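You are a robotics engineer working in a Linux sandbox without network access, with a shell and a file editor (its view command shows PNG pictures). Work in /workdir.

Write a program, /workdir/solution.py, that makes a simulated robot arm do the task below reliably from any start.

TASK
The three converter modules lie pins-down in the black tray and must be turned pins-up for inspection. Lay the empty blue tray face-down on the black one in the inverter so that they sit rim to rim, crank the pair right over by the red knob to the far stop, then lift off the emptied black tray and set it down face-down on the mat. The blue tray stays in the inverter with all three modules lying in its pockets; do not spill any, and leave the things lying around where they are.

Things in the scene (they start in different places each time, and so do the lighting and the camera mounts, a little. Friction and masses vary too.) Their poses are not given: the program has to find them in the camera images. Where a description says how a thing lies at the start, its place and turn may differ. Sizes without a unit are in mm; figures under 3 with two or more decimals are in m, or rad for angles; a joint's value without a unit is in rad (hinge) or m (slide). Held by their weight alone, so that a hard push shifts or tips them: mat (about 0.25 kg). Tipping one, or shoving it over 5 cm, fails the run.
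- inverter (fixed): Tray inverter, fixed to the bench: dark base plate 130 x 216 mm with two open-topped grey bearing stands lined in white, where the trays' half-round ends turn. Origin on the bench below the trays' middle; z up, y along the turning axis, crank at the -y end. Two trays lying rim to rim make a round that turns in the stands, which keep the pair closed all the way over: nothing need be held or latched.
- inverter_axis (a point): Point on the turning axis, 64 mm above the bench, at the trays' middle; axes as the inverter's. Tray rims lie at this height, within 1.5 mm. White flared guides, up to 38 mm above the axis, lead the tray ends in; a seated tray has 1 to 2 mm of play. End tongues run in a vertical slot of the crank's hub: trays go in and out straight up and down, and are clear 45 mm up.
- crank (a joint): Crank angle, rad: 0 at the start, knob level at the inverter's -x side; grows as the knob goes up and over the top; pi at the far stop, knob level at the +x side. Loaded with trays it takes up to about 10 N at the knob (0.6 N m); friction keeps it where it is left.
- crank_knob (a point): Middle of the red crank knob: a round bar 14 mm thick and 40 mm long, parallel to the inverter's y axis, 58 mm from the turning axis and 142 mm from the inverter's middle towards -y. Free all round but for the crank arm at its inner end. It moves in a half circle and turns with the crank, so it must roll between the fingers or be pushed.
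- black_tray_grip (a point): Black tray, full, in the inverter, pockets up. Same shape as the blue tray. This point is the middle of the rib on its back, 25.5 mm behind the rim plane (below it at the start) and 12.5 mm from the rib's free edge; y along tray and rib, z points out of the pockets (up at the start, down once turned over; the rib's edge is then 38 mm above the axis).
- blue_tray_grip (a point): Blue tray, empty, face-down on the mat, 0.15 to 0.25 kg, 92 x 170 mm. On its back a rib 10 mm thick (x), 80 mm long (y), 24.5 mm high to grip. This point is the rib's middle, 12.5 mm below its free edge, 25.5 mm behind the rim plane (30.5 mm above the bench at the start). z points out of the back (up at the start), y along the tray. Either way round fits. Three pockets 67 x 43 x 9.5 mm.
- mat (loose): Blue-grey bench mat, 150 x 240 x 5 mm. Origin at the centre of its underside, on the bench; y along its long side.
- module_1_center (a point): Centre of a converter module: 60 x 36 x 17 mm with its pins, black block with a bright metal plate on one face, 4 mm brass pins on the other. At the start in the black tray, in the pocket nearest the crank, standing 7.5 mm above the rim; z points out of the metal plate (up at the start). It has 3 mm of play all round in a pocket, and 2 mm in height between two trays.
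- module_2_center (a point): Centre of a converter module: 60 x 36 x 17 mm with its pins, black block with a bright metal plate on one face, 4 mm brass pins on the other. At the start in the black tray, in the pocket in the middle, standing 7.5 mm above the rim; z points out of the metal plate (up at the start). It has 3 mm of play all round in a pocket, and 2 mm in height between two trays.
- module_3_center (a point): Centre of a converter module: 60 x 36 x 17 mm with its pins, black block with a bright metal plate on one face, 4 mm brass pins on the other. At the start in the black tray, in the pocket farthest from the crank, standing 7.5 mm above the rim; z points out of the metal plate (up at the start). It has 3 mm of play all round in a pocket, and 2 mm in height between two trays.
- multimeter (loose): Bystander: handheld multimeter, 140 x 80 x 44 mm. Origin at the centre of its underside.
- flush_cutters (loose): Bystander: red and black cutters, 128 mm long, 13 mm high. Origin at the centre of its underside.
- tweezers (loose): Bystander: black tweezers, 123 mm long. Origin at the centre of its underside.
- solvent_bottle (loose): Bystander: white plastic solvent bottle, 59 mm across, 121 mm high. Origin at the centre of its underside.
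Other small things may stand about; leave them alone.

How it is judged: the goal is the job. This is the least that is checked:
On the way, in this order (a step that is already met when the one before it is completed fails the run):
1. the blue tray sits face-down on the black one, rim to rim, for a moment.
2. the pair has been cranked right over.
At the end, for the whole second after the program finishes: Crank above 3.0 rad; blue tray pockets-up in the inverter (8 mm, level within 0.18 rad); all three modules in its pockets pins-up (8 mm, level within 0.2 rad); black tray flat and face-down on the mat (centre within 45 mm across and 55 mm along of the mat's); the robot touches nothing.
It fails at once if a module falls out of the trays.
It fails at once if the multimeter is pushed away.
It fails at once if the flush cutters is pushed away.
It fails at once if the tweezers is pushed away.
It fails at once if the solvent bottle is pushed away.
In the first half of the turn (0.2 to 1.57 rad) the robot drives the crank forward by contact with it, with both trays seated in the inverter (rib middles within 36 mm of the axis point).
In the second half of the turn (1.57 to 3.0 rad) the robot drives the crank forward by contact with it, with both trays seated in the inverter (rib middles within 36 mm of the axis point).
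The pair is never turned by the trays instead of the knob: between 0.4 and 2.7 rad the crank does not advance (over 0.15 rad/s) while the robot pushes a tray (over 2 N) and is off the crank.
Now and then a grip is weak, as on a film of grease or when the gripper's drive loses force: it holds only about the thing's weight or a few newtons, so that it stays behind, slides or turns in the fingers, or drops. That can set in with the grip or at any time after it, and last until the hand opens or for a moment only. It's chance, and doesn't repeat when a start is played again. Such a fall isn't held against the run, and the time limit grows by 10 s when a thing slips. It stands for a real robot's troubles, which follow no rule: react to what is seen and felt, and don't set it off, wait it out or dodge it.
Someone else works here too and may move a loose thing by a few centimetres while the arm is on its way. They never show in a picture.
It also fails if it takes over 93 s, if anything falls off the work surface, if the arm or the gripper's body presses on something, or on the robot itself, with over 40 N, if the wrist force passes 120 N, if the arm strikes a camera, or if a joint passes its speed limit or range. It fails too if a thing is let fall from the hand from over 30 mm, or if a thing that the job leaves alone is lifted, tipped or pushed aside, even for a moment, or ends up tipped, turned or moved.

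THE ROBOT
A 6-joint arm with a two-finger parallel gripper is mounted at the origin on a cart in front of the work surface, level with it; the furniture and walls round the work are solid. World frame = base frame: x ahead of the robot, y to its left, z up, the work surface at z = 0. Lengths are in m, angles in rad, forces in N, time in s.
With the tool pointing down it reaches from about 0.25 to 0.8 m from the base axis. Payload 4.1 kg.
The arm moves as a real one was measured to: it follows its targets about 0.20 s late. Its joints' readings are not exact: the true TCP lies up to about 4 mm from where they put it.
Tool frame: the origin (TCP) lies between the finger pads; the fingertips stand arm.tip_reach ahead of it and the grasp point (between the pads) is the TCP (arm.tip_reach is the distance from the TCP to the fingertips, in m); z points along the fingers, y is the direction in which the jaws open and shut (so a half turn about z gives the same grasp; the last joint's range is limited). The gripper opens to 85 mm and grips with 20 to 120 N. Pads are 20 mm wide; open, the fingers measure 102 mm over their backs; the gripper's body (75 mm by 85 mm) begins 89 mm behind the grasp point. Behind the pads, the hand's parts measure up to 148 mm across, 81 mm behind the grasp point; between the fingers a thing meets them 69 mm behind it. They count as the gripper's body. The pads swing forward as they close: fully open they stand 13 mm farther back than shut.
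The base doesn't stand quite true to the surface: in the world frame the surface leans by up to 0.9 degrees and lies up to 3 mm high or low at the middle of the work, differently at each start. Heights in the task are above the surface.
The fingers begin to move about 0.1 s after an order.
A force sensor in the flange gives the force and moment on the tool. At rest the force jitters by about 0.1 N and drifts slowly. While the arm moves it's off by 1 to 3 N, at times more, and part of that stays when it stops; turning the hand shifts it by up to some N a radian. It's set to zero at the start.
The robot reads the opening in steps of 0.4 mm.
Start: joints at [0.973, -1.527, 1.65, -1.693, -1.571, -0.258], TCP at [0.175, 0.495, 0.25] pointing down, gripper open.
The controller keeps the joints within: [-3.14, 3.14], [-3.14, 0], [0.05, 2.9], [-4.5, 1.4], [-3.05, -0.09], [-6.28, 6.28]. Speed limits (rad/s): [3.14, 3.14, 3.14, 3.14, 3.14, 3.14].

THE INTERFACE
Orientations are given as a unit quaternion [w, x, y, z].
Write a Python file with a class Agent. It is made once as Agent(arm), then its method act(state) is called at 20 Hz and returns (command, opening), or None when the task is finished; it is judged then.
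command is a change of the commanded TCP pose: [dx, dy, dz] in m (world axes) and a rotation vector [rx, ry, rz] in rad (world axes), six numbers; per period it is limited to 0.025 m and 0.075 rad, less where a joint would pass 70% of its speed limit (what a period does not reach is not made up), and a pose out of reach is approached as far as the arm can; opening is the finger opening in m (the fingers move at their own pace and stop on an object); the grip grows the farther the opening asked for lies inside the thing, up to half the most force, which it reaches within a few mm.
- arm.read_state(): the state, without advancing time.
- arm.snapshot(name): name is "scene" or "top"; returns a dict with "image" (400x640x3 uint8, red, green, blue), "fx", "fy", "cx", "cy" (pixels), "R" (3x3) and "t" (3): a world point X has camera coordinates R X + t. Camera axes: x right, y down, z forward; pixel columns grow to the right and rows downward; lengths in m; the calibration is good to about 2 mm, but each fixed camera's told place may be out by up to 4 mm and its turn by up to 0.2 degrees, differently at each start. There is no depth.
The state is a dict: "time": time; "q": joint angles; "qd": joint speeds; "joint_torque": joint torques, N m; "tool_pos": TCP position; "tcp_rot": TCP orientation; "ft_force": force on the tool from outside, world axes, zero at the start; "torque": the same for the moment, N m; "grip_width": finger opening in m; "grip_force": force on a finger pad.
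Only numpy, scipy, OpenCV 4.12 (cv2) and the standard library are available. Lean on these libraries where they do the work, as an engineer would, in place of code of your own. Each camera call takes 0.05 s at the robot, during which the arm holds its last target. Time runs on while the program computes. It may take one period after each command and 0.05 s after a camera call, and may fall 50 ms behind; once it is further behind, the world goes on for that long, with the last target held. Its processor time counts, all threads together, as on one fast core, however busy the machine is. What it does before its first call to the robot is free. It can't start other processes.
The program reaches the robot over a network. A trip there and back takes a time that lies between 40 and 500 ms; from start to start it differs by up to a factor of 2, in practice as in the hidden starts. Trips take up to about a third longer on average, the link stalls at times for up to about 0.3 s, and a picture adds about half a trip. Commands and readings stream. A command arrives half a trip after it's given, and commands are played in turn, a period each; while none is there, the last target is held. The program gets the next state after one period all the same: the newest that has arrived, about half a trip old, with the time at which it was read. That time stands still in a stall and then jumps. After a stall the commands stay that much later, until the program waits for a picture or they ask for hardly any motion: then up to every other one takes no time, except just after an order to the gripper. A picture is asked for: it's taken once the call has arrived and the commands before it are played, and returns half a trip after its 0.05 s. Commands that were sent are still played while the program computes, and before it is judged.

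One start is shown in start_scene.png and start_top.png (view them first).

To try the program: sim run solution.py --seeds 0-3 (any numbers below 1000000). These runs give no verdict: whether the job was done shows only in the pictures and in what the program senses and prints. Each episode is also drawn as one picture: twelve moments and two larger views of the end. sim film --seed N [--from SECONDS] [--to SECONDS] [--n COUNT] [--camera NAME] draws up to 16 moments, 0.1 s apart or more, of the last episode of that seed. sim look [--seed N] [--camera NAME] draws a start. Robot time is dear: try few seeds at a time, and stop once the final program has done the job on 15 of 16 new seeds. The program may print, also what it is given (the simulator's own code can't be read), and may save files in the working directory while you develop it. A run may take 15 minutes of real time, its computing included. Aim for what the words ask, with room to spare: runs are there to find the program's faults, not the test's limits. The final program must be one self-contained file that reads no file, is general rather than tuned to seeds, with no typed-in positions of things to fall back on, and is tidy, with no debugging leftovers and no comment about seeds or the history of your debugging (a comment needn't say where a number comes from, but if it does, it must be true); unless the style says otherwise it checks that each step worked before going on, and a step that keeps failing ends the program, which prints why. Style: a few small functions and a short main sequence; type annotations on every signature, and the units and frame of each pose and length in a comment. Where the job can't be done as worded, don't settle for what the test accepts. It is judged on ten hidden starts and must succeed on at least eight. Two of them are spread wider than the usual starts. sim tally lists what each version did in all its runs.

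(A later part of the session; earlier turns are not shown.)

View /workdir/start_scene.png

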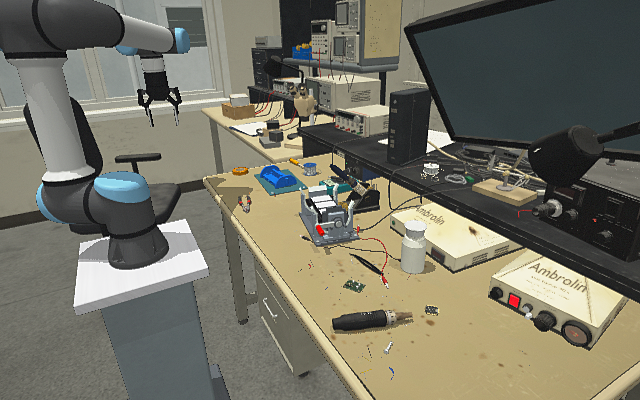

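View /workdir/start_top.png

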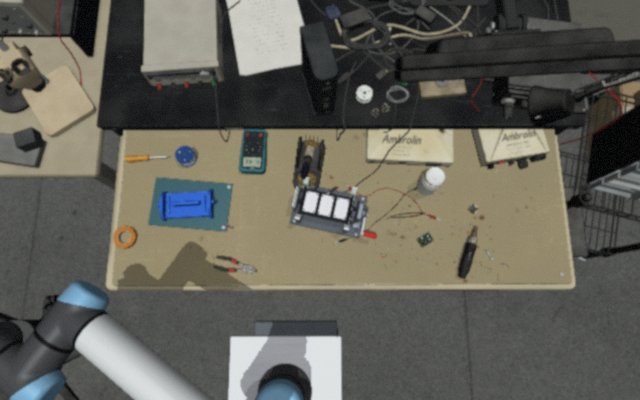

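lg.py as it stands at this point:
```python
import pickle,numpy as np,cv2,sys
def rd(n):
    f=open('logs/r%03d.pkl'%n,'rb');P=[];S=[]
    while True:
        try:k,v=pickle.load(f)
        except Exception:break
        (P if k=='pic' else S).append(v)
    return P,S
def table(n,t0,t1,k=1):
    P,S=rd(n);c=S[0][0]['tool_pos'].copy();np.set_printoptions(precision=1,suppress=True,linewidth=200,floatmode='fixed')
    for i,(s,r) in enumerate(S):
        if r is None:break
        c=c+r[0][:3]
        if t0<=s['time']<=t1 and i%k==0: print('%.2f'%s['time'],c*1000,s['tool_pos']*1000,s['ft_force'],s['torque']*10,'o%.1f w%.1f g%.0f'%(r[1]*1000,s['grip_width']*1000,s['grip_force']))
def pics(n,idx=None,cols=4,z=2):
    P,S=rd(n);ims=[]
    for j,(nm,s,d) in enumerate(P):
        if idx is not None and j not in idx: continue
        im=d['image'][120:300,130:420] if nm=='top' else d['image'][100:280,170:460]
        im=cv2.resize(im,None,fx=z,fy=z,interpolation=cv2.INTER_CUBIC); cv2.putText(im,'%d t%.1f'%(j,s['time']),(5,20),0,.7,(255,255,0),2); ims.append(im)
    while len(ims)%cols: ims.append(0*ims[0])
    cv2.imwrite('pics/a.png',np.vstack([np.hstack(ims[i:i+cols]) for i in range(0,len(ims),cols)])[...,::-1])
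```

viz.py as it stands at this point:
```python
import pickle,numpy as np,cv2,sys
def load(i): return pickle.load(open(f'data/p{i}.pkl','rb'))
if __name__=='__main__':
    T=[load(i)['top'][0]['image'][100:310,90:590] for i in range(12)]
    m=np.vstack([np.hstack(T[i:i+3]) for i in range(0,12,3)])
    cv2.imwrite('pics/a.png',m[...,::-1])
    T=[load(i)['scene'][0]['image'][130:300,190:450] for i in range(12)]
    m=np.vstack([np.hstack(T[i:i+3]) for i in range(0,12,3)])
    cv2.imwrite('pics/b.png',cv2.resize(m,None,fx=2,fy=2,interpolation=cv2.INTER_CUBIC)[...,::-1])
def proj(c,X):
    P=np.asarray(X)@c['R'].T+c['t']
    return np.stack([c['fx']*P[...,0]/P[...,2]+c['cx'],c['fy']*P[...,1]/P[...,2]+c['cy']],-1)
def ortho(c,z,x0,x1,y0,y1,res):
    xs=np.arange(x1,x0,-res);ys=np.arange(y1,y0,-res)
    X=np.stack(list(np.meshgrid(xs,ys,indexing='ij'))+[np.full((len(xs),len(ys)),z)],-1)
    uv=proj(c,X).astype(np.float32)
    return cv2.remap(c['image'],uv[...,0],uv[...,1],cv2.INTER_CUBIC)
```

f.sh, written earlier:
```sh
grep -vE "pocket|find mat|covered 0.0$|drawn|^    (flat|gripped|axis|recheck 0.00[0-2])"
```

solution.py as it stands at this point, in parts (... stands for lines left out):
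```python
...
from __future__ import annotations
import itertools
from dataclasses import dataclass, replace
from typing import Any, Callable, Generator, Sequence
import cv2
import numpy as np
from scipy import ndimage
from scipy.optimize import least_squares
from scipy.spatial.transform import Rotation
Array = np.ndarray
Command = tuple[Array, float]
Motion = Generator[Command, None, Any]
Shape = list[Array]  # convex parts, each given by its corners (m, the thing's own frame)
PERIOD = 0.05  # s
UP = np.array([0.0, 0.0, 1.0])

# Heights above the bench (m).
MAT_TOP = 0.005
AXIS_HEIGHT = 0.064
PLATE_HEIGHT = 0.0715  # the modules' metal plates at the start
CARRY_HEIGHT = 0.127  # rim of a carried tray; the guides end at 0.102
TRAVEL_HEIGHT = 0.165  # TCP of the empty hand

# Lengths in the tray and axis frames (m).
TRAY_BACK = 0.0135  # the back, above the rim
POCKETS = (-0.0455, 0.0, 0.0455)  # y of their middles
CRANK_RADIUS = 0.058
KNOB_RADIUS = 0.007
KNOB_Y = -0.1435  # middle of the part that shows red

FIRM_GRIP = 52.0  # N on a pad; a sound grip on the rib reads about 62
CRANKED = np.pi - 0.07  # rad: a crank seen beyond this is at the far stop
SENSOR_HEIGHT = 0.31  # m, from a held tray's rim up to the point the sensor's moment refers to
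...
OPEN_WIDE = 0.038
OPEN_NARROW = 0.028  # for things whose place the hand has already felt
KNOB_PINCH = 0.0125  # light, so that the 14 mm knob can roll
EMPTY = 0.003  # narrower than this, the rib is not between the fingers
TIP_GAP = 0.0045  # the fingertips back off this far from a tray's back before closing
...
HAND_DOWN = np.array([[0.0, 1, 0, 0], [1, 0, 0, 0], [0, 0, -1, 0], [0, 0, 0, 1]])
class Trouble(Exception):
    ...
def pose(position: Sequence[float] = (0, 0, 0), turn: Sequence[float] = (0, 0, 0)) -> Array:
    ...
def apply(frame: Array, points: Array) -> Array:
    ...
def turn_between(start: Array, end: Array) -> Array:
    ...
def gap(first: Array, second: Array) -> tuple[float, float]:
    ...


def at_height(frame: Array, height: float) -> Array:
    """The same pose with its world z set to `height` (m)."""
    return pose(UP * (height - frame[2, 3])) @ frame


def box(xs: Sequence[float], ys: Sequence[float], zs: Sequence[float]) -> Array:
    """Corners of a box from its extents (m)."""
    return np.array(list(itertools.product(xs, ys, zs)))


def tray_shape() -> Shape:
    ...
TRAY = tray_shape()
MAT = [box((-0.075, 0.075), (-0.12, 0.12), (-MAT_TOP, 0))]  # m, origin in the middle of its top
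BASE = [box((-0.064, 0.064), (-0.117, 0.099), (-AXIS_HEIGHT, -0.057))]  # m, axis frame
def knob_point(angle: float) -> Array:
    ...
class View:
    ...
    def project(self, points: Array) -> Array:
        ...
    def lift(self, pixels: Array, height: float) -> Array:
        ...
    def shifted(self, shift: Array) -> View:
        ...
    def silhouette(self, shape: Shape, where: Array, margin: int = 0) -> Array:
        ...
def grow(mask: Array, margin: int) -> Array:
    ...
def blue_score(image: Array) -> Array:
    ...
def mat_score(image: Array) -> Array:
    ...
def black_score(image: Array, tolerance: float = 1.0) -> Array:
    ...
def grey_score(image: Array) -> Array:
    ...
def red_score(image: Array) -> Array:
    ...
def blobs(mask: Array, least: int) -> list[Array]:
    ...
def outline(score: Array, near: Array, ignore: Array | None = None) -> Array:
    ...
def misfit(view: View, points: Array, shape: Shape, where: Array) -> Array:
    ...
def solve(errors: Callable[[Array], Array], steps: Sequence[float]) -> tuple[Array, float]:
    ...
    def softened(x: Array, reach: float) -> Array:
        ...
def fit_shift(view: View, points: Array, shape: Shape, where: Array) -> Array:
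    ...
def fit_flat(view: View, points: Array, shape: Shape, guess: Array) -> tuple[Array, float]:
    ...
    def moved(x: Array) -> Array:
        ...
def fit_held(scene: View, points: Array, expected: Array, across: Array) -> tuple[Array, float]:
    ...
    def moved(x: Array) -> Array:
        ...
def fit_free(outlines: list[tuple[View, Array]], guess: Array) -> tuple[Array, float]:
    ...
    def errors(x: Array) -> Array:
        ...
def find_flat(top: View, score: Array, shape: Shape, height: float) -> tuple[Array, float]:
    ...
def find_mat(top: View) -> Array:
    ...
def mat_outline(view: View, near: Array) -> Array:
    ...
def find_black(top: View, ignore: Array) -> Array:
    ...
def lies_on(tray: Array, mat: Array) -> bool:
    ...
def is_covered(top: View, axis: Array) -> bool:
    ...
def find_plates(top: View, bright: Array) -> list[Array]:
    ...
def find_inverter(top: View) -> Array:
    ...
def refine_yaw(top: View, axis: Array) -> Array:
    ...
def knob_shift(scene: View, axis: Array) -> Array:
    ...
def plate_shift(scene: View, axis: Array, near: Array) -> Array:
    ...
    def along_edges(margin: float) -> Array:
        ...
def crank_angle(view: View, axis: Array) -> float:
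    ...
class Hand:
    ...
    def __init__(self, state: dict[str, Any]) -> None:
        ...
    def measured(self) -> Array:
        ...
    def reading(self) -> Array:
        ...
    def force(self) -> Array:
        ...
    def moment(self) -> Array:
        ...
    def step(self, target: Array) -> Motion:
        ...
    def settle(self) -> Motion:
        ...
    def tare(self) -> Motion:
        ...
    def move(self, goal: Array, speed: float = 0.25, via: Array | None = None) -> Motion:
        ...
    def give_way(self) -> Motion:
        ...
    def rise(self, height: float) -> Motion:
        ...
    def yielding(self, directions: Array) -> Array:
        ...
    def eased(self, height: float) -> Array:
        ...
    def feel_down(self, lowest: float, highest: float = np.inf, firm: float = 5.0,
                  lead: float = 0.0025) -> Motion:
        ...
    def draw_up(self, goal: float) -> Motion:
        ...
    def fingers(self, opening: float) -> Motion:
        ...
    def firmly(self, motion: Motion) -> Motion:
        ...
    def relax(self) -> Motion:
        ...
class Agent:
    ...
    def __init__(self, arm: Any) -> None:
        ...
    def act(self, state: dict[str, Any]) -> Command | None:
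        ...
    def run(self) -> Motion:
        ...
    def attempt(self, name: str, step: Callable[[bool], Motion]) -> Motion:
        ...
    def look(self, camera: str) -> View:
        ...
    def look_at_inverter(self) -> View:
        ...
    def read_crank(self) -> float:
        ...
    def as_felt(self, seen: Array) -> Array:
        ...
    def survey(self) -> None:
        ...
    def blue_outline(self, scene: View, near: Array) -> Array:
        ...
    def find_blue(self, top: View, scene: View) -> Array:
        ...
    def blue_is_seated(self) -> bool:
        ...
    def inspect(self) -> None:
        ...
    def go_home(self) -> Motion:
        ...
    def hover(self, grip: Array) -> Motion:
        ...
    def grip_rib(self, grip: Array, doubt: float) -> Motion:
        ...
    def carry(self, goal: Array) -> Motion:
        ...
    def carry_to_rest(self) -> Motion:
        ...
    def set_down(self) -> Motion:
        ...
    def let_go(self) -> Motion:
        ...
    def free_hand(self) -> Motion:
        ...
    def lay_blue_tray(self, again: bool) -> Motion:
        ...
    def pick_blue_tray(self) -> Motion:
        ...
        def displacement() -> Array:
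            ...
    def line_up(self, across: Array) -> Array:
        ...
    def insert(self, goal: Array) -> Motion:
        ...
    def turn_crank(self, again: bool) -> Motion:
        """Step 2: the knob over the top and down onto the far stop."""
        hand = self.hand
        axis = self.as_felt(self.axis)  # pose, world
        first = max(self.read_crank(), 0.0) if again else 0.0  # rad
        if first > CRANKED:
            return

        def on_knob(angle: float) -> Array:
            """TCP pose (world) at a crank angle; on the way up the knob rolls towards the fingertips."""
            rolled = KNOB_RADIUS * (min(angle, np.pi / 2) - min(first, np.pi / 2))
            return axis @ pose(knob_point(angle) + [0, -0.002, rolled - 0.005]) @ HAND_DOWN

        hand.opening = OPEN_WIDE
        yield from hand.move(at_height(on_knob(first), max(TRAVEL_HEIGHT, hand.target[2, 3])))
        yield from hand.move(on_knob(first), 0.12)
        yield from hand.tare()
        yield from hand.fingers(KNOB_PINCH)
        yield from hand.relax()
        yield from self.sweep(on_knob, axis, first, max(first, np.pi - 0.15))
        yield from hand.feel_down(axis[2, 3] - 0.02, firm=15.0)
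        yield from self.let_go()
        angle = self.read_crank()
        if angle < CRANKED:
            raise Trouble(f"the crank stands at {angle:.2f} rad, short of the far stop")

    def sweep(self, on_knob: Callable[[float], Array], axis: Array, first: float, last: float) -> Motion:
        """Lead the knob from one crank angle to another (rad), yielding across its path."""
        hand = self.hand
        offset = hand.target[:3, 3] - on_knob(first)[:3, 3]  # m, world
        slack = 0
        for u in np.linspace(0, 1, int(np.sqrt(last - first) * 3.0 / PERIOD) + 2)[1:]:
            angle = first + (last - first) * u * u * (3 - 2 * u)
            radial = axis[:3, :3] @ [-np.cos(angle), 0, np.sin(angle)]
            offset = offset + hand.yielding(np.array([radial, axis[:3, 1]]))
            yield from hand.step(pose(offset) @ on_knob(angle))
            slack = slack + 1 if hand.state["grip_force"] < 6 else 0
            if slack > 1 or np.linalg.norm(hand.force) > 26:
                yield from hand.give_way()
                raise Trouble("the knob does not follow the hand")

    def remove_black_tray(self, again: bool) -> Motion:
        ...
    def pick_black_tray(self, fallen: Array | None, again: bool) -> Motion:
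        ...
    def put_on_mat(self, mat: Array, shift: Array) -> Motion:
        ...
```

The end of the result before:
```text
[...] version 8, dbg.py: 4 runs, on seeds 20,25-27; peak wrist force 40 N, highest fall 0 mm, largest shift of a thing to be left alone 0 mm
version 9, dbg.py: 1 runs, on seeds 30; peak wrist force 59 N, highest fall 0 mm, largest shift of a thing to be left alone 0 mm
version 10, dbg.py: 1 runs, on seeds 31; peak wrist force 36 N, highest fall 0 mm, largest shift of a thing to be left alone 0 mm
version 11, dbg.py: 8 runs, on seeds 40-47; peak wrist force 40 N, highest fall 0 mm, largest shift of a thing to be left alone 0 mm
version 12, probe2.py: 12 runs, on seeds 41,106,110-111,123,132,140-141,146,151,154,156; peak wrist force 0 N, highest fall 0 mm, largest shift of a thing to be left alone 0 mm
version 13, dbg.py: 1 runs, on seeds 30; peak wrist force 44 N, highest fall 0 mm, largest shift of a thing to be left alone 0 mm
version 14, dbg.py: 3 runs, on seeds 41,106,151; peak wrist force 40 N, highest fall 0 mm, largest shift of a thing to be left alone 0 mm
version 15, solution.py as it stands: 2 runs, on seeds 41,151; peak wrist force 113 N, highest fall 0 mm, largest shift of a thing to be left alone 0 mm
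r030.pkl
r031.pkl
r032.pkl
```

```bash
cd /workdir && sed -n 300,704p dev.py
```

```bash
cd /workdir && ls pics | tail -30; python3 -c "
import lg
for n in (31,32):
    P,S=lg.rd(n); print(n,len(P),S[-1][0]['time'])
"
```

```text

def find_mat(top: View) -> Array:
    """World pose of the mat's top."""
    mat, share = find_flat(top, mat_score(top.image), MAT, MAT_TOP)
    print('find mat', share) #D
    if share < 0.3:
        raise Trouble("the mat is not to be seen")
    return mat


def mat_outline(view: View, near: Array) -> Array:
    """Outline (px) of the mat, given about its world pose."""
    return outline(mat_score(view.image), view.silhouette(MAT, near))


def find_black(top: View, ignore: Array) -> Array:
    """World pose of the black tray, lying flat on the mat or the bench outside the mask `ignore`."""
    scores = (np.where(ignore, -1, black_score(top.image, tolerance)) for tolerance in (0.55, 0.75, 1.0, 1.25))
    tray, share = max((find_flat(top, score, TRAY, MAT_TOP) for score in scores), key=lambda fit: fit[1])
    print('find black', tray[:3,3], share) #D
    if share < 0.5:
        raise Trouble("the black tray is not seen to lie flat")
    return tray


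def lies_on(tray: Array, mat: Array) -> bool:
    """Whether a tray's half-round ends stand wholly on the mat (world poses)."""
    corners = apply(np.linalg.inv(mat) @ tray, box((-0.046, 0.046), (-0.075, 0.075), (0,)))
    return bool(np.all(abs(corners[:, :2]) < MAT[0][:, :2].max(0)))


def is_covered(top: View, axis: Array) -> bool:
    """Whether the turned-over blue tray, at the world pose `axis`, is still hidden by the black one."""
    face = top.silhouette([box((-0.034, 0.034), (-0.066, 0.066), (0,))], axis)
    print('covered', np.mean(blue_score(top.image)[face] > 0)) #D
    return bool(np.mean(blue_score(top.image)[face] > 0) < 0.15)


def find_plates(top: View, bright: Array) -> list[Array]:
    """World x, y (m) of the whole module plates in the mask `bright`."""
    plates = []
    for pixels in blobs(bright, 150):
        ground = top.lift(pixels, PLATE_HEIGHT)[:, :2]
        sides = np.sqrt(12 * np.linalg.eigvalsh(np.cov(ground.T)))
        if np.all(abs(sides - [0.036, 0.06]) < 0.005):
            plates.append(ground.mean(0))
    return plates


def find_inverter(top: View) -> Array:
    """World pose of the axis frame, from the red knob and any two of the three bright plates."""
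    knobs = [top.lift(pixels.mean(0), AXIS_HEIGHT)[:2] for pixels in blobs(red_score(top.image) > 0, 30)]
    brightness, found = top.image.min(2), []
    for level in range(65, 200, 15):
        pairs = itertools.permutations(find_plates(top, brightness > level), 2)
        for knob, plates, ys in itertools.product(knobs, pairs, itertools.combinations(POCKETS, 2)):
            # Points of the plane as complex numbers, so that a turn is a product.
            model = np.array([[0, ys[0]], [0, ys[1]], knob_point(0)[:2]]) @ [1, 1j]
            seen = np.array([*plates, knob]) @ [1, 1j]
            yaw = np.angle(np.vdot(model - model.mean(), seen - seen.mean()))
            origins = seen - model * np.exp(1j * yaw)
            if abs(origins - origins.mean()).max() < 0.003:
                found.append([origins[:2].real.mean(), origins[:2].imag.mean(), yaw])
    if not found:
        raise Trouble("the inverter with its modules is not to be seen")
    x, y, yaw = np.median(found, 0)
    return refine_yaw(top, pose((x, y, AXIS_HEIGHT), UP * yaw))


def refine_yaw(top: View, axis: Array) -> Array:
    """The axis frame's world pose, yawed to the long edges of the base plate."""
    points = outline(grey_score(top.image), top.silhouette(BASE, axis))
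    base, share = fit_flat(top, points[abs(misfit(top, points, BASE, axis)) < 2], BASE, axis)
    turn = turn_between(axis, base)
    print('yaw', turn[2], share) #D
    return axis @ pose(turn=turn) if share > 0.6 and abs(turn[2]) < 0.03 else axis


def knob_shift(scene: View, axis: Array) -> Array:
    """Correction (px) that puts the unturned knob of the world pose `axis` where the view shows it."""
    expected = scene.project(apply(axis, knob_point(0)))
    shifts = [pixels.mean(0) - expected for pixels in blobs(red_score(scene.image) > 0, 20)]
    shift = min(shifts, key=np.linalg.norm, default=None)
    if shift is None or np.linalg.norm(shift) > 8:
        raise Trouble("the two cameras do not agree on the knob")
    return shift


def plate_shift(scene: View, axis: Array, near: Array) -> Array:
    """Correction (px), about `near`, that lays the modules' edges on the steps from bright to dark."""
    light = np.log(scene.image.min(2) + 20)  # in logarithms a shadow leaves the steps as they are
    shifts = near + np.array(list(itertools.product(np.arange(-3, 3.5, 0.15), repeat=2)))

    def along_edges(margin: float) -> Array:
        """Light on lines `margin` (m) outside the 60 x 36 mm plates, for every shift."""
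        ring = [(x, side * (0.018 + margin)) for x in np.linspace(-0.027, 0.027, 19) for side in (-1, 1)]
        ring += [(side * (0.03 + margin), y) for y in np.linspace(-0.015, 0.015, 21) for side in (-1, 1)]
        points = np.array([(x, y + pocket, PLATE_HEIGHT - AXIS_HEIGHT) for x, y in ring for pocket in POCKETS])
        pixels = shifts[:, None] + scene.project(apply(axis, points))
        return ndimage.map_coordinates(light, [pixels[..., 1], pixels[..., 0]], order=1)

    contrast = np.clip(along_edges(-0.003) - along_edges(0.003), -0.2, 0.8).mean(1)
    return np.average(shifts, 0, weights=np.maximum(contrast - 0.9 * contrast.max(), 1e-9))


def crank_angle(view: View, axis: Array) -> float:
    """Crank angle (rad) at which the knob would cover the most red."""
    red = cv2.GaussianBlur((red_score(view.image) > 0).astype(np.float32), (0, 0), 1.5)
    angles = np.arange(-0.1, np.pi + 0.1, 0.01)
    along = np.outer(np.linspace(-0.015, 0.015, 7), [0, 1, 0])
    pixels = view.project(apply(axis, np.array([knob_point(a) + along for a in angles])))
    cover = ndimage.map_coordinates(red, [pixels[..., 1], pixels[..., 0]], order=1).mean(1)
    if cover.max() < 0.3:
        raise Trouble("the knob is not to be seen")
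    return float(angles[cover.argmax()])


# ---------------------------------------------------------------- motion

class Hand:
    """Motions of the tool, as generators that yield one command per period."""

    def __init__(self, state: dict[str, Any]) -> None:
        self.state = state
        self.target = self.measured  # commanded TCP pose, world
        self.opening = OPEN_WIDE  # m
        self.bias = np.zeros(6)  # `reading` without contact
        self.carrying = False

    @property
    def measured(self) -> Array:
        """TCP pose, world."""
        turn = Rotation.from_quat(np.roll(self.state["tcp_rot"], -1))
        return pose(self.state["tool_pos"], turn.as_rotvec())

    @property
    def reading(self) -> Array:
        """Force (N) and moment (N m) as the sensor gives them, world axes."""
        return np.r_[self.state["ft_force"], self.state["torque"]]

    @property
    def force(self) -> Array:
        """Contact force on the tool (N, world axes)."""
        return (self.reading - self.bias)[:3]

    @property
    def moment(self) -> Array:
        """Contact moment (N m, world axes) about the middle of a held tray's rim plane."""
        return (self.reading - self.bias)[3:] + np.cross(UP * SENSOR_HEIGHT, self.force)

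    def step(self, target: Array) -> Motion:
        """Command a TCP pose (world) for one period."""
        command = np.r_[target[:3, 3] - self.target[:3, 3], turn_between(self.target, target)]
        self.target = target
        yield command, self.opening
        if self.carrying and self.state["grip_width"] < EMPTY:
            self.carrying = False
            raise Trouble("the tray slipped out of the fingers")

    def settle(self) -> Motion:
        """Wait until the arm has caught up with its target."""
        for _ in range(30):
            if gap(self.measured, self.target)[0] < 0.0008:
                return
            yield from self.step(self.target)

    def tare(self) -> Motion:
        """Come to rest and zero the force; only to be used out of contact."""
        yield from self.settle()
        readings = []
        for _ in range(3):
            yield from self.step(self.target)
            readings.append(self.reading)
        self.bias = np.mean(readings, 0)

    def move(self, goal: Array, speed: float = 0.25, via: Array | None = None) -> Motion:
        """Go to a TCP pose (world) at a mean `speed` (m/s), bending towards `via` (m, world)."""
        start, first, last = self.target, self.target[:3, 3], goal[:3, 3]
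        via = (first + last) / 2 if via is None else via
        turn = turn_between(start, goal)
        length = np.linalg.norm(via - first) + np.linalg.norm(last - via)
        seconds = max(length / speed, 2.2 * np.sqrt(length), np.linalg.norm(turn) / 0.6, 0.2)
        limit = np.linalg.norm(self.force) + 18  # N
        for u in np.linspace(0, 1, int(seconds / PERIOD) + 2)[1:]:
            u = u * u * (3 - 2 * u)
            target = pose(turn=u * turn) @ start
            target[:3, 3] = (1 - u) ** 2 * first + 2 * u * (1 - u) * via + u * u * last
            yield from self.step(target)
            if np.linalg.norm(self.force) > limit:
                yield from self.give_way()
                raise Trouble("the hand ran into something")

    def give_way(self) -> Motion:
        """Draw the target back to where the tool is."""
        offset = self.measured[:3, 3] - self.target[:3, 3]
        count = int(np.linalg.norm(offset) / 0.012) + 1
        for _ in range(count):
            yield from self.step(pose(offset / count) @ self.target)

    def rise(self, height: float) -> Motion:
        """Go straight up to at least this TCP height (m, world)."""
        if self.target[2, 3] < height:
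            yield from self.move(at_height(self.target, height))

    def yielding(self, directions: Array) -> Array:
        """One period's shift (m, world) that eases the force along the given unit rows."""
        force = directions @ self.force
        excess = force - np.clip(force, -2.0, 2.0)
        return np.clip(excess * 0.00015, -0.006, 0.006) * PERIOD @ directions

    def eased(self, height: float) -> Array:
        """The target at a new height (m, world), shifted and yawed away from what the load meets."""
        load = np.r_[self.force[:2], self.moment[2]]  # N, N, N m
        # A moment that a push on one end explains calls for a shift, not a turn.
        slack = np.array([1.0, 1.0, 0.04 + 0.08 * np.linalg.norm(self.force[:2])])
        fastest = np.array([0.003, 0.003, 0.02])  # m/s, m/s, rad/s
        rate = np.clip((load - np.clip(load, -slack, slack)) * [0.0003, 0.0003, 0.08], -fastest, fastest)
        target = pose(turn=UP * rate[2] * PERIOD) @ self.target
        target[:3, 3] = [*(self.target[:2, 3] + rate[:2] * PERIOD), height]
        return target

    def feel_down(self, lowest: float, highest: float = np.inf, firm: float = 5.0,
                  lead: float = 0.0025) -> Motion:
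        """Sink until borne with `firm` (N); return whether that was below `highest`.

        `lowest` and `highest` are TCP heights (m, world). Above `highest` the hand slides off
        slopes and stops only on a ledge. The target stays within `lead` (m) of the tool,
        which bounds the force however late the link is.
        """
        reached, stuck, level = np.inf, 0, 0
        while stuck < 30 and level < 6:
            height, force = self.measured[2, 3], self.force
            borne = force[2] > firm
            level = level + 1 if borne and np.linalg.norm(force[:2]) < 0.45 * force[2] else 0
            if borne and height < highest and (level or stuck > 10):
                yield from self.step(at_height(self.target, height))
                return True
            if height < lowest:
                raise Trouble("nothing was felt where something should be")
            reached, stuck = (height, 0) if height < reached - 0.0005 else (reached, stuck + 1)
            sunk = max(self.target[2, 3] - 0.001, height - (0.0013 if borne else lead))
            yield from self.step(self.eased(sunk))
        return False

    def draw_up(self, goal: float) -> Motion:
        """Lift to a TCP height (m, world), yielding sideways and pulling only gently."""
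        for _ in range(120):
            if self.target[2, 3] >= goal:
                return
            lead = 0.0015 if self.force[2] < -12 else 0.012  # m
            yield from self.step(self.eased(min(self.target[2, 3] + 0.002, self.measured[2, 3] + lead)))
        self.carrying = False
        yield from self.give_way()
        raise Trouble("the tray is stuck")

    def fingers(self, opening: float) -> Motion:
        """Order an opening (m) and wait until the fingers have moved and stopped."""
        self.opening, self.carrying = opening, False
        widths = [self.state["grip_width"]]
        for _ in range(30):
            stamp = self.state["time"]
            yield from self.step(self.target)
            if self.state["time"] > stamp:
                widths.append(self.state["grip_width"])
            begun = abs(widths[-1] - widths[0]) > 0.002 or abs(widths[-1] - opening) < 0.002
            if begun and len(widths) > 3 and np.ptp(widths[-3:]) < 0.0005:
                return

    def firmly(self, motion: Motion) -> Motion:
        """Carry out a motion, but break it off if the grip on the tray goes weak."""
        for command in motion:
            yield command
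            if self.state["grip_force"] < FIRM_GRIP and self.state["grip_width"] > EMPTY:
                raise Trouble("the grip has gone weak")

    def relax(self) -> Motion:
        """Yield sideways until the grip no longer strains the arm."""
        for _ in range(30):
            if np.linalg.norm(self.force[:2]) < 4:
                return
            yield from self.step(pose(self.yielding(np.eye(3)[:2])) @ self.target)


# ---------------------------------------------------------------- the job

class Agent:
    """The job: lay the blue tray on, crank the pair over, take the black tray off."""

    def __init__(self, arm: Any) -> None:
        self.arm = arm
        self.hand = Hand(arm.read_state())
        self.home = self.hand.target  # TCP pose, world: out of both cameras' way
        self.grip = pose(UP * (TRAY_BACK + arm.tip_reach + 0.003)) @ HAND_DOWN  # TCP pose, tray frame
        self.program = self.run()

    def act(self, state: dict[str, Any]) -> Command | None:
        self.hand.state = state
        return next(self.program, None)

    def run(self) -> Motion:
        """The main sequence."""
        try:
            self.survey()
            yield from self.attempt("laying the blue tray on", self.lay_blue_tray)
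            yield from self.attempt("turning the crank", self.turn_crank)
            yield from self.attempt("taking the black tray off", self.remove_black_tray)
            self.inspect()
            print("Done: the three modules lie pins-up in the blue tray.")
        except Trouble as trouble:
            print(f"Stopped: {trouble}.")

    def attempt(self, name: str, step: Callable[[bool], Motion]) -> Motion:
        """Do a step, which is told whether it is a repeat; before a repeat, free the hand."""
        reason = ""
        for trial in range(5):
            try:
                if trial:
                    yield from self.free_hand()
                return (yield from step(trial > 0))
            except Trouble as trouble:
                reason = str(trouble)
                print(f"{self.hand.state['time']:.1f} s, {name}: {reason}.")
        raise Trouble(f"{name} keeps failing: {reason}")

    # Looking

    def look(self, camera: str) -> View:
        shot = self.arm.snapshot(camera)
        return View(shot["image"].astype(np.float32), np.array([shot["fx"], shot["fy"]]),
                    np.array([shot["cx"], shot["cy"]]), shot["R"], shot["t"])

    def look_at_inverter(self) -> View:
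        """A scene picture, corrected so that it agrees with the top camera at the inverter."""
        return self.look("scene").shifted(self.axis_shift)

    def read_crank(self) -> float:
        """Crank angle (rad), by sight."""
        return crank_angle(self.look("scene").shifted(self.knob_shift), self.axis)

    def as_felt(self, seen: Array) -> Array:
        """A world pose from the cameras, shifted by what the arm's readings were off at the seat."""
        return pose(self.seat[:3, 3] - (self.axis @ self.grip)[:3, 3]) @ seen

    def survey(self) -> None:
        """Find the inverter, and note the blue and black things that are not trays."""
        top, scene = self.look("top"), self.look("scene")
        self.axis = find_inverter(top)  # pose, world
        self.knob_shift = knob_shift(scene, self.axis)  # px
        self.axis_shift = plate_shift(scene, self.axis, self.knob_shift)  # px
        self.seat = self.axis @ self.grip  # TCP pose, world, on a seated tray; refined by feel later
        tray, share = find_flat(top, blue_score(top.image), TRAY, MAT_TOP)
        if share < 0.7:
            raise Trouble("the blue tray is not to be seen")
        self.rest = tray @ self.grip  # TCP pose, world, at which a held tray can be put down
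        self.mat_grip_height = self.rest[2, 3]  # m, world: TCP on a tray that stands on the mat
        self.other_blue = grow((blue_score(scene.image) > 0) & ~scene.silhouette(TRAY, tray, 5), 1)
        self.other_black = grow(ndimage.binary_opening(black_score(top.image) > 0, np.ones((4, 4))), 2)
        self.other_black &= ~top.silhouette(TRAY, tray, 8)
        print('axis', self.axis[:3,3], turn_between(np.eye(4), self.axis)[2], self.axis_shift) #D

    def blue_outline(self, scene: View, near: Array) -> Array:
        """Outline (px) of the blue tray in a scene picture, given about its world pose."""
        return outline(blue_score(scene.image), scene.silhouette(TRAY, near, 4), self.other_blue)

    def find_blue(self, top: View, scene: View) -> Array:
        """World pose of the blue tray, lying flat on the bench or, after a fall, in any attitude."""
        score = blue_score(top.image)
        flat, share = find_flat(top, score, TRAY, MAT_TOP)
        print('flat', flat[:3,3], turn_between(np.eye(4), flat)[2], share) #D
        if share > 0.9:
            return flat
        scene = scene.shifted(self.axis_shift)
        guesses = [pose(UP * 0.008) @ self.axis @ pose(turn=(pitch, 0, 0)) for pitch in (-0.12, 0.12)]
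        for height, pitch in itertools.product((0.03, 0.08), (-0.4, 0.0, 0.4) if share else ()):
            guesses.append(flat @ pose(turn=(pitch, 0, 0)))
            guesses[-1][:3, 3] = top.lift(top.project(flat[:3, 3]), height)
        found = [fit_free([(top, outline(score, top.silhouette(TRAY, guess))),
                           (scene, self.blue_outline(scene, guess))], guess) for guess in guesses]
        tray, share = max(found, key=lambda result: result[1])
        print('free', tray[:3,3], turn_between(np.eye(4), tray), share) #D
        if share < 0.45 or tray[2, 2] < 0.7:
            raise Trouble("the blue tray is not seen to lie back-up")
        if gap(tray, self.axis)[0] < 0.02:  # between the guides it can only be pitched
            pitch = turn_between(self.axis, tray) @ self.axis[:3, 0]
            tray[:3, :3] = (self.axis @ pose(turn=(pitch, 0, 0)))[:3, :3]
        return tray

    def blue_is_seated(self) -> bool:
        """Whether the blue tray is seen face-down and level at the axis."""
        scene = self.look_at_inverter()
        tray, share = fit_held(scene, self.blue_outline(scene, self.axis), self.axis, self.axis[:3, 0])
        distance, angle = gap(tray, self.axis)
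        print('seated?', (np.linalg.inv(self.axis) @ tray)[:3,3], angle, share) #D
        return share > 0.35 and distance < 0.007 and angle < 0.06

    def inspect(self) -> None:
        """Check that each pocket of the blue tray shows a module with its bright plate down."""
        top = self.look("top")
        blue, bright = blue_score(top.image) > 0, top.image.min(2) > 140
        for y in POCKETS:
            pocket = top.silhouette([box((-0.024, 0.024), (y - 0.012, y + 0.012), (0.003,))], self.axis)
            print('pocket', blue[pocket].mean(), bright[pocket].mean()) #D
            if blue[pocket].mean() > 0.3 or bright[pocket].mean() > 0.5:
                raise Trouble("a pocket of the blue tray holds no module pins-up")
```

```text
film_28_27.png
film_32_20.png
film_32_25.png
film_32_26.png
film_32_27.png
film_33_30.png
film_34_31.png
film_42_40.png
film_42_42.png
film_42_43.png
film_42_44.png
film_42_45.png
film_42_46.png
film_42_47.png
film_55_30.png
film_58_106.png
film_58_151.png
film_58_41.png
film_60_151.png
film_60_41.png
look_1.png
look_3.png
look_4.png
look_5.png
look_6.png
look_7.png
look_8.png
part_0_0.png
part_1_0.png
part_2_41.png
31 22 88.0167
32 21 34.2833
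```

View /workdir/pics/film_60_41.png

```bash
cd /workdir && ls -t pics | head; python3 -c "
import lg,cv2,numpy as np
for n in (30,31,32):
    P,S=lg.rd(n); print(n,len(P),S[-1][0]['time'])
P,S=lg.rd(32)
cv2.imwrite('pics/b.png',np.hstack([P[0][2]['image'],P[1][2]['image']])[...,::-1])
"; ls logs | wc -l
```

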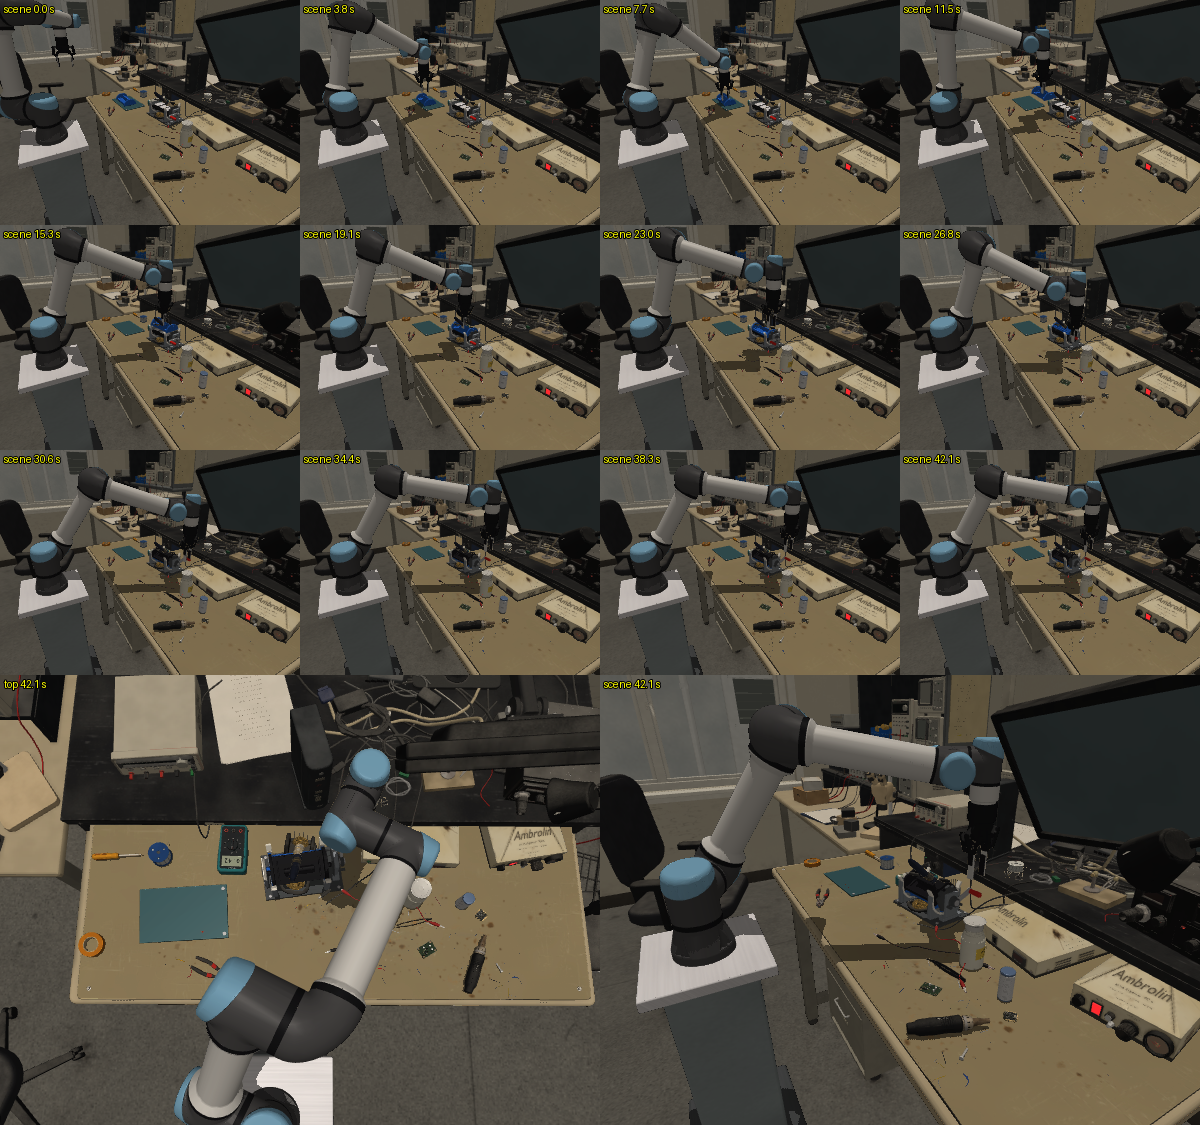

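```text
a.png
b.png
part_2_41.png
film_60_151.png
film_60_41.png
film_58_151.png
film_58_106.png
film_58_41.png
film_55_30.png
film_42_47.png
30 15 46.7583
31 22 88.0167
32 21 34.2833
33
```

```bash
cd /workdir && cat geo.py viz.py | head -60; python3 -c "
import lg,cv2,numpy as np
P,S=lg.rd(32)
a=P[0][2]['image'][60:260,200:480];b=P[1][2]['image'][80:280,280:560]
cv2.imwrite('pics/b.png',cv2.resize(np.hstack([a,b]),None,fx=3,fy=3,interpolation=cv2.INTER_CUBIC)[...,::-1])
for s,r in S[::40]: print(round(s['time'],1),np.round(s['q'],2),np.round(s['tool_pos'],3))
"
```

View /workdir/pics/b.png

```text
from viz import *
from scipy.optimize import least_squares
from scipy.spatial.transform import Rotation as Rot
import itertools
def box(x,y,z): return np.array(list(itertools.product(x,y,z)),float)
def tray(g):
    R,w,y0,y1,tw,th,ty,H=g
    a=np.linspace(0,np.pi,13)
    P=[box((-w,w),(-y0,y0),(0,13.5)),box((-5,5),(-40,40),(13,38))]
    for s in (1,-1):
        P.append(np.array([[R*np.cos(t),s*y,H*np.sin(t)] for t in a for y in (y0,y1)]))
        P.append(box((-tw,tw),(s*y1,s*ty),(0,th)))
    return [p/1000 for p in P]
def sdf(c,parts,pts):
    out=[]
    for p in parts:
        h=cv2.convexHull(proj(c,p).astype(np.float32),returnPoints=False)[:,0]
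        h=proj(c,p)[h]
        e=np.roll(h,-1,0)-h; n=np.stack([e[:,1],-e[:,0]],1); n/=np.linalg.norm(n,axis=1)[:,None]+1e-12
        out.append((pts@n.T-(h*n).sum(1)).max(1))
    return np.min(out,0)
def edges(f,m):
    out=[]
    for ax in (0,1):
        m2=np.roll(m,-1,ax); f2=np.roll(f,-1,ax)
        r,cc=np.nonzero(m!=m2); t=np.clip(f[r,cc]/(f[r,cc]-f2[r,cc]+1e-9),0,1)
        out.append(np.stack([cc+t*(ax==1),r+t*(ax==0)],1))
    return np.vstack(out)
def back(c,uv,z):
    o=-c['R'].T@c['t']; d=np.r_[(uv[0]-c['cx'])/c['fx'],(uv[1]-c['cy'])/c['fy'],1]@c['R']
    return o+d*(z-o[2])/d[2]
def blue(c):
    im=c['image'].astype(np.float32); f=(im[...,2]-im[...,1])/(im[...,2]+im[...,1]+10)-0.17
    n,l,st,ce=cv2.connectedComponentsWithStats((f>0).astype(np.uint8))
    best=max((i for i in range(1,n) if 0.3<back(c,ce[i],0.02)[0]<0.7 and 0<back(c,ce[i],0.02)[1]<0.5),key=lambda i:st[i,4])
    from scipy.ndimage import binary_fill_holes
    m=binary_fill_holes(l==best)
    return edges(f,m),back(c,ce[best],0.02)
def place(parts,p): 
    R=Rot.from_rotvec([0,0,p[3]]).as_matrix(); return [q@R.T+p[:3] for q in parts]
if __name__=='__main__':
    D=[load(i) for i in range(12)]
    obs=[[(d[n][0],)+blue(d[n][0]) for n in ('top','scene')] for d in D]
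    g0=np.array([46,40,68,78,5,25,85,46.])
    x0=np.r_[g0,np.concatenate([np.r_[o[0][2][:2],0,o[1][2][:2]] for o in obs])]
    def res(x):
        P=tray(x[:8]);r=[]
        for i,o in enumerate(obs):
            p=x[8+5*i:13+5*i]
            r.append(sdf(o[0][0],place(P,np.r_[p[:2],0.005,p[2]]),o[0][1]))
            r.append(sdf(o[1][0],place(P,np.r_[p[3:],0.005,p[2]]),o[1][1]))
        return np.concatenate(r)
    s=least_squares(res,x0,loss='cauchy',f_scale=0.7,x_scale='jac',max_nfev=60)
    np.set_printoptions(precision=4,suppress=True)
    print(s.x[:8],np.median(abs(s.fun)));p=s.x[8:].reshape(-1,5);print(np.c_[p[:,:3],1000*(p[:,3:]-p[:,:2])])
    ims=[]
    for i in (0,1,3,6):
      row=[]
      for k in (0,1):
        c=obs[i][k][0];pp=np.r_[p[i,:2] if k==0 else p[i,3:],0.005,p[i,2]]
0.0 [ 0.97 -1.53  1.65 -1.69 -1.57 -0.26] [0.175 0.495 0.25 ]
3.0 [ 0.26 -1.36  1.75 -1.96 -1.57 -1.29] [0.499 0.27  0.142]
5.3 [ 0.24 -1.24  1.86 -2.19 -1.57 -1.38] [0.511 0.261 0.048]
7.3 [ 0.24 -1.22  1.87 -2.23 -1.57 -1.38] [0.511 0.261 0.034]
9.5 [ 0.24 -1.35  1.72 -1.94 -1.57 -1.38] [0.511 0.261 0.148]
11.7 [-0.27 -1.4   1.74 -1.91 -1.57 -1.94] [ 0.558 -0.014  0.16 ]
14.0 [-0.32 -1.23  1.55 -1.89 -1.57 -2.04] [ 0.627 -0.063  0.149]
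16.0 [-0.32 -1.21  1.58 -1.94 -1.57 -2.04] [ 0.627 -0.063  0.13 ]
18.0 [-0.31 -1.2   1.58 -1.96 -1.57 -2.03] [ 0.63  -0.063  0.122]
20.0 [-0.31 -1.19  1.57 -1.95 -1.57 -2.03] [ 0.632 -0.063  0.122]
22.0 [-0.31 -1.19  1.59 -1.97 -1.57 -2.03] [ 0.631 -0.063  0.116]
24.0 [-0.31 -1.19  1.59 -1.98 -1.57 -2.03] [ 0.631 -0.063  0.114]
26.0 [-0.31 -1.19  1.59 -1.98 -1.57 -2.03] [ 0.631 -0.063  0.113]
28.2 [-0.31 -1.23  1.51 -1.85 -1.57 -2.03] [ 0.631 -0.063  0.165]
30.2 [ 0.28 -1.69  1.9  -1.78 -1.57 -1.17] [0.38  0.248 0.212]
```

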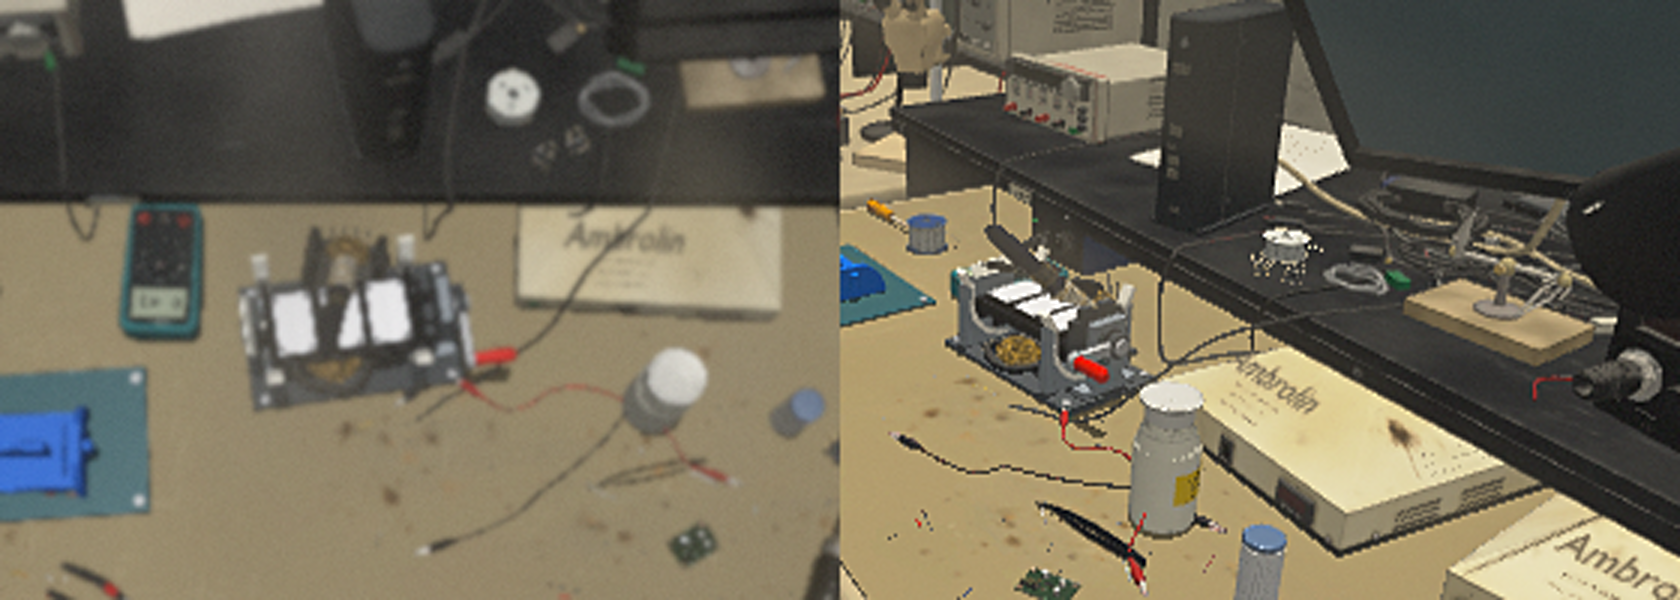

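```bash
cd /workdir && cp dev.py dev_v15.py && python3 - <<'E'
s=open('dev.py').read()
def rep(a,b):
    global s
    assert s.count(a)==1,a
    s=s.replace(a,b)
rep('''TRAVEL_HEIGHT = 0.165  # TCP of the empty hand
''','''TRAVEL_HEIGHT = 0.165  # TCP of the empty hand
KNUCKLE_HEIGHT = 0.145  # the hand's widest part, with the knob at a stop
''')
rep('''def box(xs''','''def drawn_back(tool: Array, height: float) -> Array:
    """A TCP pose (world) moved along its fingers until its world z is `height` (m)."""
    return tool @ pose(UP * (height - tool[2, 3]) / tool[2, 2])


def box(xs''')
rep('''def knob_shift(scene''','''def find_shelf(top: View, axis: Array) -> float:
    """World x (m) at which a shelf covers the bench behind the inverter, at the world pose `axis`."""
    xs, ys = axis[0, 3] + np.arange(0.05, 0.25, 0.002), axis[1, 3] + np.linspace(-0.35, 0.35, 71)
    pixels = top.project(box(xs, ys, (KNUCKLE_HEIGHT,)))
    grey = ndimage.map_coordinates(grey_score(top.image), [pixels[:, 1], pixels[:, 0]], order=1) > 0
    return float(min(xs[grey.reshape(len(xs), -1).mean(1) > 0.7], default=np.inf))


def knob_shift(scene''')
rep('''        """Go straight up to at least this TCP height (m, world)."""
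        if self.target[2, 3] < height:
            yield from self.move(at_height(self.target, height))
''','''        """Draw back along the fingers to at least this TCP height (m, world)."""
        if self.target[2, 3] < height:
            yield from self.move(drawn_back(self.target, height))
''')
rep('''        self.knob_shift = knob_shift(''','''        self.shelf = find_shelf(top, self.axis)  # m, world x
        print('shelf', self.shelf, apply(self.axis, knob_point(np.pi))[0]) #D
        self.knob_shift = knob_shift(''')
rep('''        def on_knob(angle: float) -> Array:
            """TCP pose (world) at a crank angle; on the way up the knob rolls towards the fingertips."""
            rolled = KNOB_RADIUS * (min(angle, np.pi / 2) - min(first, np.pi / 2))
            return axis @ pose(knob_point(angle) + [0, -0.002, rolled - 0.005]) @ HAND_DOWN

        hand.opening = OPEN_WIDE
        yield from hand.move(at_height(on_knob(first), max(TRAVEL_HEIGHT, hand.target[2, 3])))
''','''        def on_knob(angle: float) -> Array:
            """TCP pose (world) at a crank angle; while it is pulled, the knob rolls towards the tips."""
            rolled = KNOB_RADIUS * np.ptp([min(a + self.lean(a), np.pi / 2) for a in (first, angle)])
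            knob = axis @ pose(knob_point(angle), (0, -self.lean(angle), 0))
            return knob @ pose((0, -0.002, rolled - 0.005)) @ HAND_DOWN

        hand.opening = OPEN_WIDE
        yield from hand.move(drawn_back(on_knob(first), max(TRAVEL_HEIGHT, hand.target[2, 3])))
''')
rep('''    def sweep(self''','''    def lean(self, angle: float) -> float:
        """How far (rad) the hand leans back at a crank angle (rad) to keep its knuckles off the shelf."""
        room = self.shelf - apply(self.axis, knob_point(angle))[0]  # m, along world x
        return float(np.interp(room, (0.015, 0.095), (0.62, 0.0)))

    def sweep(self''')
open('dev.py','w').write(s)
E
cat tv.py | head -20
python3 - <<'E'
import sys; sys.path.insert(0,'.')
import numpy as np, dev, lg, io, contextlib
from viz import load
def V(d): return dev.View(d['image'].astype(np.float32),np.array([d['fx'],d['fy']]),np.array([d['cx'],d['cy']]),d['R'],d['t'])
tops=[load(i)['top'][0] for i in range(24)]
for n in range(33):
    P,S=lg.rd(n)
    if P and P[0][0]=='top': tops.append(P[0][2])
for d in tops:
    t=V(d)
    with contextlib.redirect_stdout(io.StringIO()): a=dev.find_inverter(t)
    print(np.round(a[:2,3],3), round(dev.apply(a,dev.knob_point(np.pi))[0],3), round(dev.find_shelf(t,a),3), np.round(-t.R.T@t.t,2))
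E
```

```text
from solution import *
import solution,pickle,time
np.set_printoptions(precision=4,suppress=True,linewidth=200)
def V(s): return View(s["image"].astype(np.float32), np.array([s["fx"], s["fy"]]),np.array([s["cx"], s["cy"]]), s["R"], s["t"])
if __name__=='__main__':
  for i in range(12):
    d=pickle.load(open(f'data/p{i}.pkl','rb'));top,sc=V(d['top'][0]),V(d['scene'][0]);t0=time.process_time()
    ax=find_inverter(top);ks=knob_shift(sc,ax);t1=time.process_time()
    tr,sh=find_flat(top,blue_score(top.image),TRAY,MAT_TOP);t2=time.process_time()
    ob=grow((blue_score(sc.image) > 0) & ~sc.silhouette(TRAY, tr, 5), 1)
    s=fit_shift(sc,outline(blue_score(sc.image),sc.silhouette(TRAY,tr,4),ob),TRAY,tr)
    s2=V(d['scene'][1]).shifted(s); n,sh2=fit_flat(s2,outline(blue_score(s2.image),s2.silhouette(TRAY,tr,4),ob),TRAY,tr)
    print(i,ax[:2,3],turn_between(np.eye(4),ax)[2:],ks,tr[:2,3],turn_between(np.eye(4),tr)[2:],'%.2f'%sh,s,np.array(gap(n,tr)),'%.2f'%sh2,'%.2f %.2f %.2f'%(crank_angle(sc.shifted(ks),ax),t1-t0,t2-t1))
[ 0.516 -0.109] 0.601 0.73 [ 0.29 -0.07  1.35]
[ 0.506 -0.111] 0.533 0.734 [ 0.27 -0.07  1.36]
[ 0.405 -0.176] 0.469 inf [ 0.25 -0.08  1.37]
[ 0.41 -0.18] 0.441 inf [ 0.25 -0.09  1.38]
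[ 0.501 -0.068] 0.532 0.727 [ 0.28 -0.06  1.35]
[ 0.46  -0.053] 0.505 inf [ 0.25 -0.09  1.38]
[ 0.498 -0.08 ] 0.549 0.736 [ 0.27 -0.09  1.38]
[ 0.488 -0.126] 0.563 0.732 [ 0.25 -0.06  1.37]
[ 0.524 -0.059] 0.565 0.734 [ 0.26 -0.07  1.35]
[ 0.515 -0.13 ] 0.589 0.737 [ 0.26 -0.07  1.38]
[ 0.466 -0.203] 0.553 inf [ 0.27 -0.08  1.39]
[ 0.396 -0.183] 0.424 inf [ 0.24 -0.06  1.34]
[ 0.451 -0.052] 0.507 inf [ 0.22 -0.1   1.35]
[ 0.636 -0.066] 0.715 0.73 [ 0.25 -0.06  1.36]
[ 0.536 -0.201] 0.566 0.73 [ 0.28 -0.07  1.35]
[ 0.522 -0.193] 0.558 0.734 [ 0.26 -0.06  1.37]
[ 0.487 -0.031] 0.528 0.729 [ 0.27 -0.08  1.35]
[ 0.492 -0.063] 0.553 0.728 [ 0.26 -0.08  1.36]
[ 0.406 -0.195] 0.454 inf [ 0.28 -0.04  1.39]
[ 0.451 -0.05 ] 0.522 inf [ 0.23 -0.07  1.36]
[ 0.431 -0.171] 0.47 inf [ 0.26 -0.07  1.37]
[ 0.484 -0.081] 0.515 0.732 [ 0.25 -0.06  1.37]
[ 0.485 -0.019] 0.544 0.723 [ 0.23 -0.08  1.36]
[ 0.474 -0.035] 0.511 inf [ 0.26 -0.07  1.37]
[ 0.506 -0.111] 0.533 0.734 [ 0.27 -0.07  1.36]
[ 0.506 -0.111] 0.533 0.734 [ 0.27 -0.07  1.36]
[ 0.506 -0.111] 0.533 0.734 [ 0.27 -0.07  1.36]
[ 0.506 -0.111] 0.533 0.734 [ 0.27 -0.07  1.36]
[ 0.488 -0.126] 0.563 0.732 [ 0.25 -0.06  1.37]
[ 0.524 -0.059] 0.565 0.734 [ 0.26 -0.07  1.35]
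[ 0.498 -0.08 ] 0.549 0.736 [ 0.27 -0.09  1.38]
[ 0.464 -0.139] 0.497 inf [ 0.25 -0.05  1.38]
[ 0.471 -0.095] 0.531 inf [ 0.26 -0.05  1.37]
[ 0.438 -0.082] 0.506 inf [ 0.28 -0.07  1.38]
[ 0.488 -0.117] 0.52 inf [ 0.29 -0.07  1.39]
[ 0.498 -0.185] 0.557 0.726 [ 0.26 -0.09  1.36]
[ 0.503 -0.014] 0.544 0.729 [ 0.27 -0.05  1.38]
[ 0.561 -0.205] 0.633 0.725 [ 0.25 -0.08  1.37]
[ 0.422 -0.181] 0.49 inf [ 0.24 -0.08  1.39]
[ 0.422 -0.181] 0.49 inf [ 0.24 -0.08  1.39]
[ 0.471 -0.095] 0.531 inf [ 0.26 -0.05  1.37]
[ 0.561 -0.205] 0.633 0.725 [ 0.25 -0.08  1.37]
[ 0.503 -0.014] 0.544 0.729 [ 0.27 -0.05  1.38]
[ 0.466 -0.169] 0.53 inf [ 0.22 -0.06  1.37]
[ 0.513 -0.081] 0.57 0.735 [ 0.22 -0.07  1.37]
[ 0.495 -0.049] 0.561 0.733 [ 0.27 -0.05  1.38]
[ 0.636 -0.066] 0.715 0.73 [ 0.25 -0.06  1.36]
[ 0.416 -0.14 ] 0.446 inf [ 0.26 -0.08  1.35]
[ 0.474 -0.02 ] 0.544 inf [ 0.24 -0.1   1.37]
[ 0.477 -0.112] 0.564 inf [ 0.26 -0.06  1.36]
[ 0.45  -0.139] 0.516 inf [ 0.24 -0.05  1.35]
[ 0.52  -0.097] 0.598 0.736 [ 0.27 -0.08  1.37]
[ 0.409 -0.155] 0.441 inf [ 0.26 -0.08  1.35]
[ 0.466 -0.169] 0.53 inf [ 0.22 -0.06  1.37]
[ 0.451 -0.052] 0.507 inf [ 0.22 -0.1   1.35]
[ 0.451 -0.05 ] 0.522 inf [ 0.23 -0.07  1.36]
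[ 0.636 -0.066] 0.715 0.73 [ 0.25 -0.06  1.36]
```

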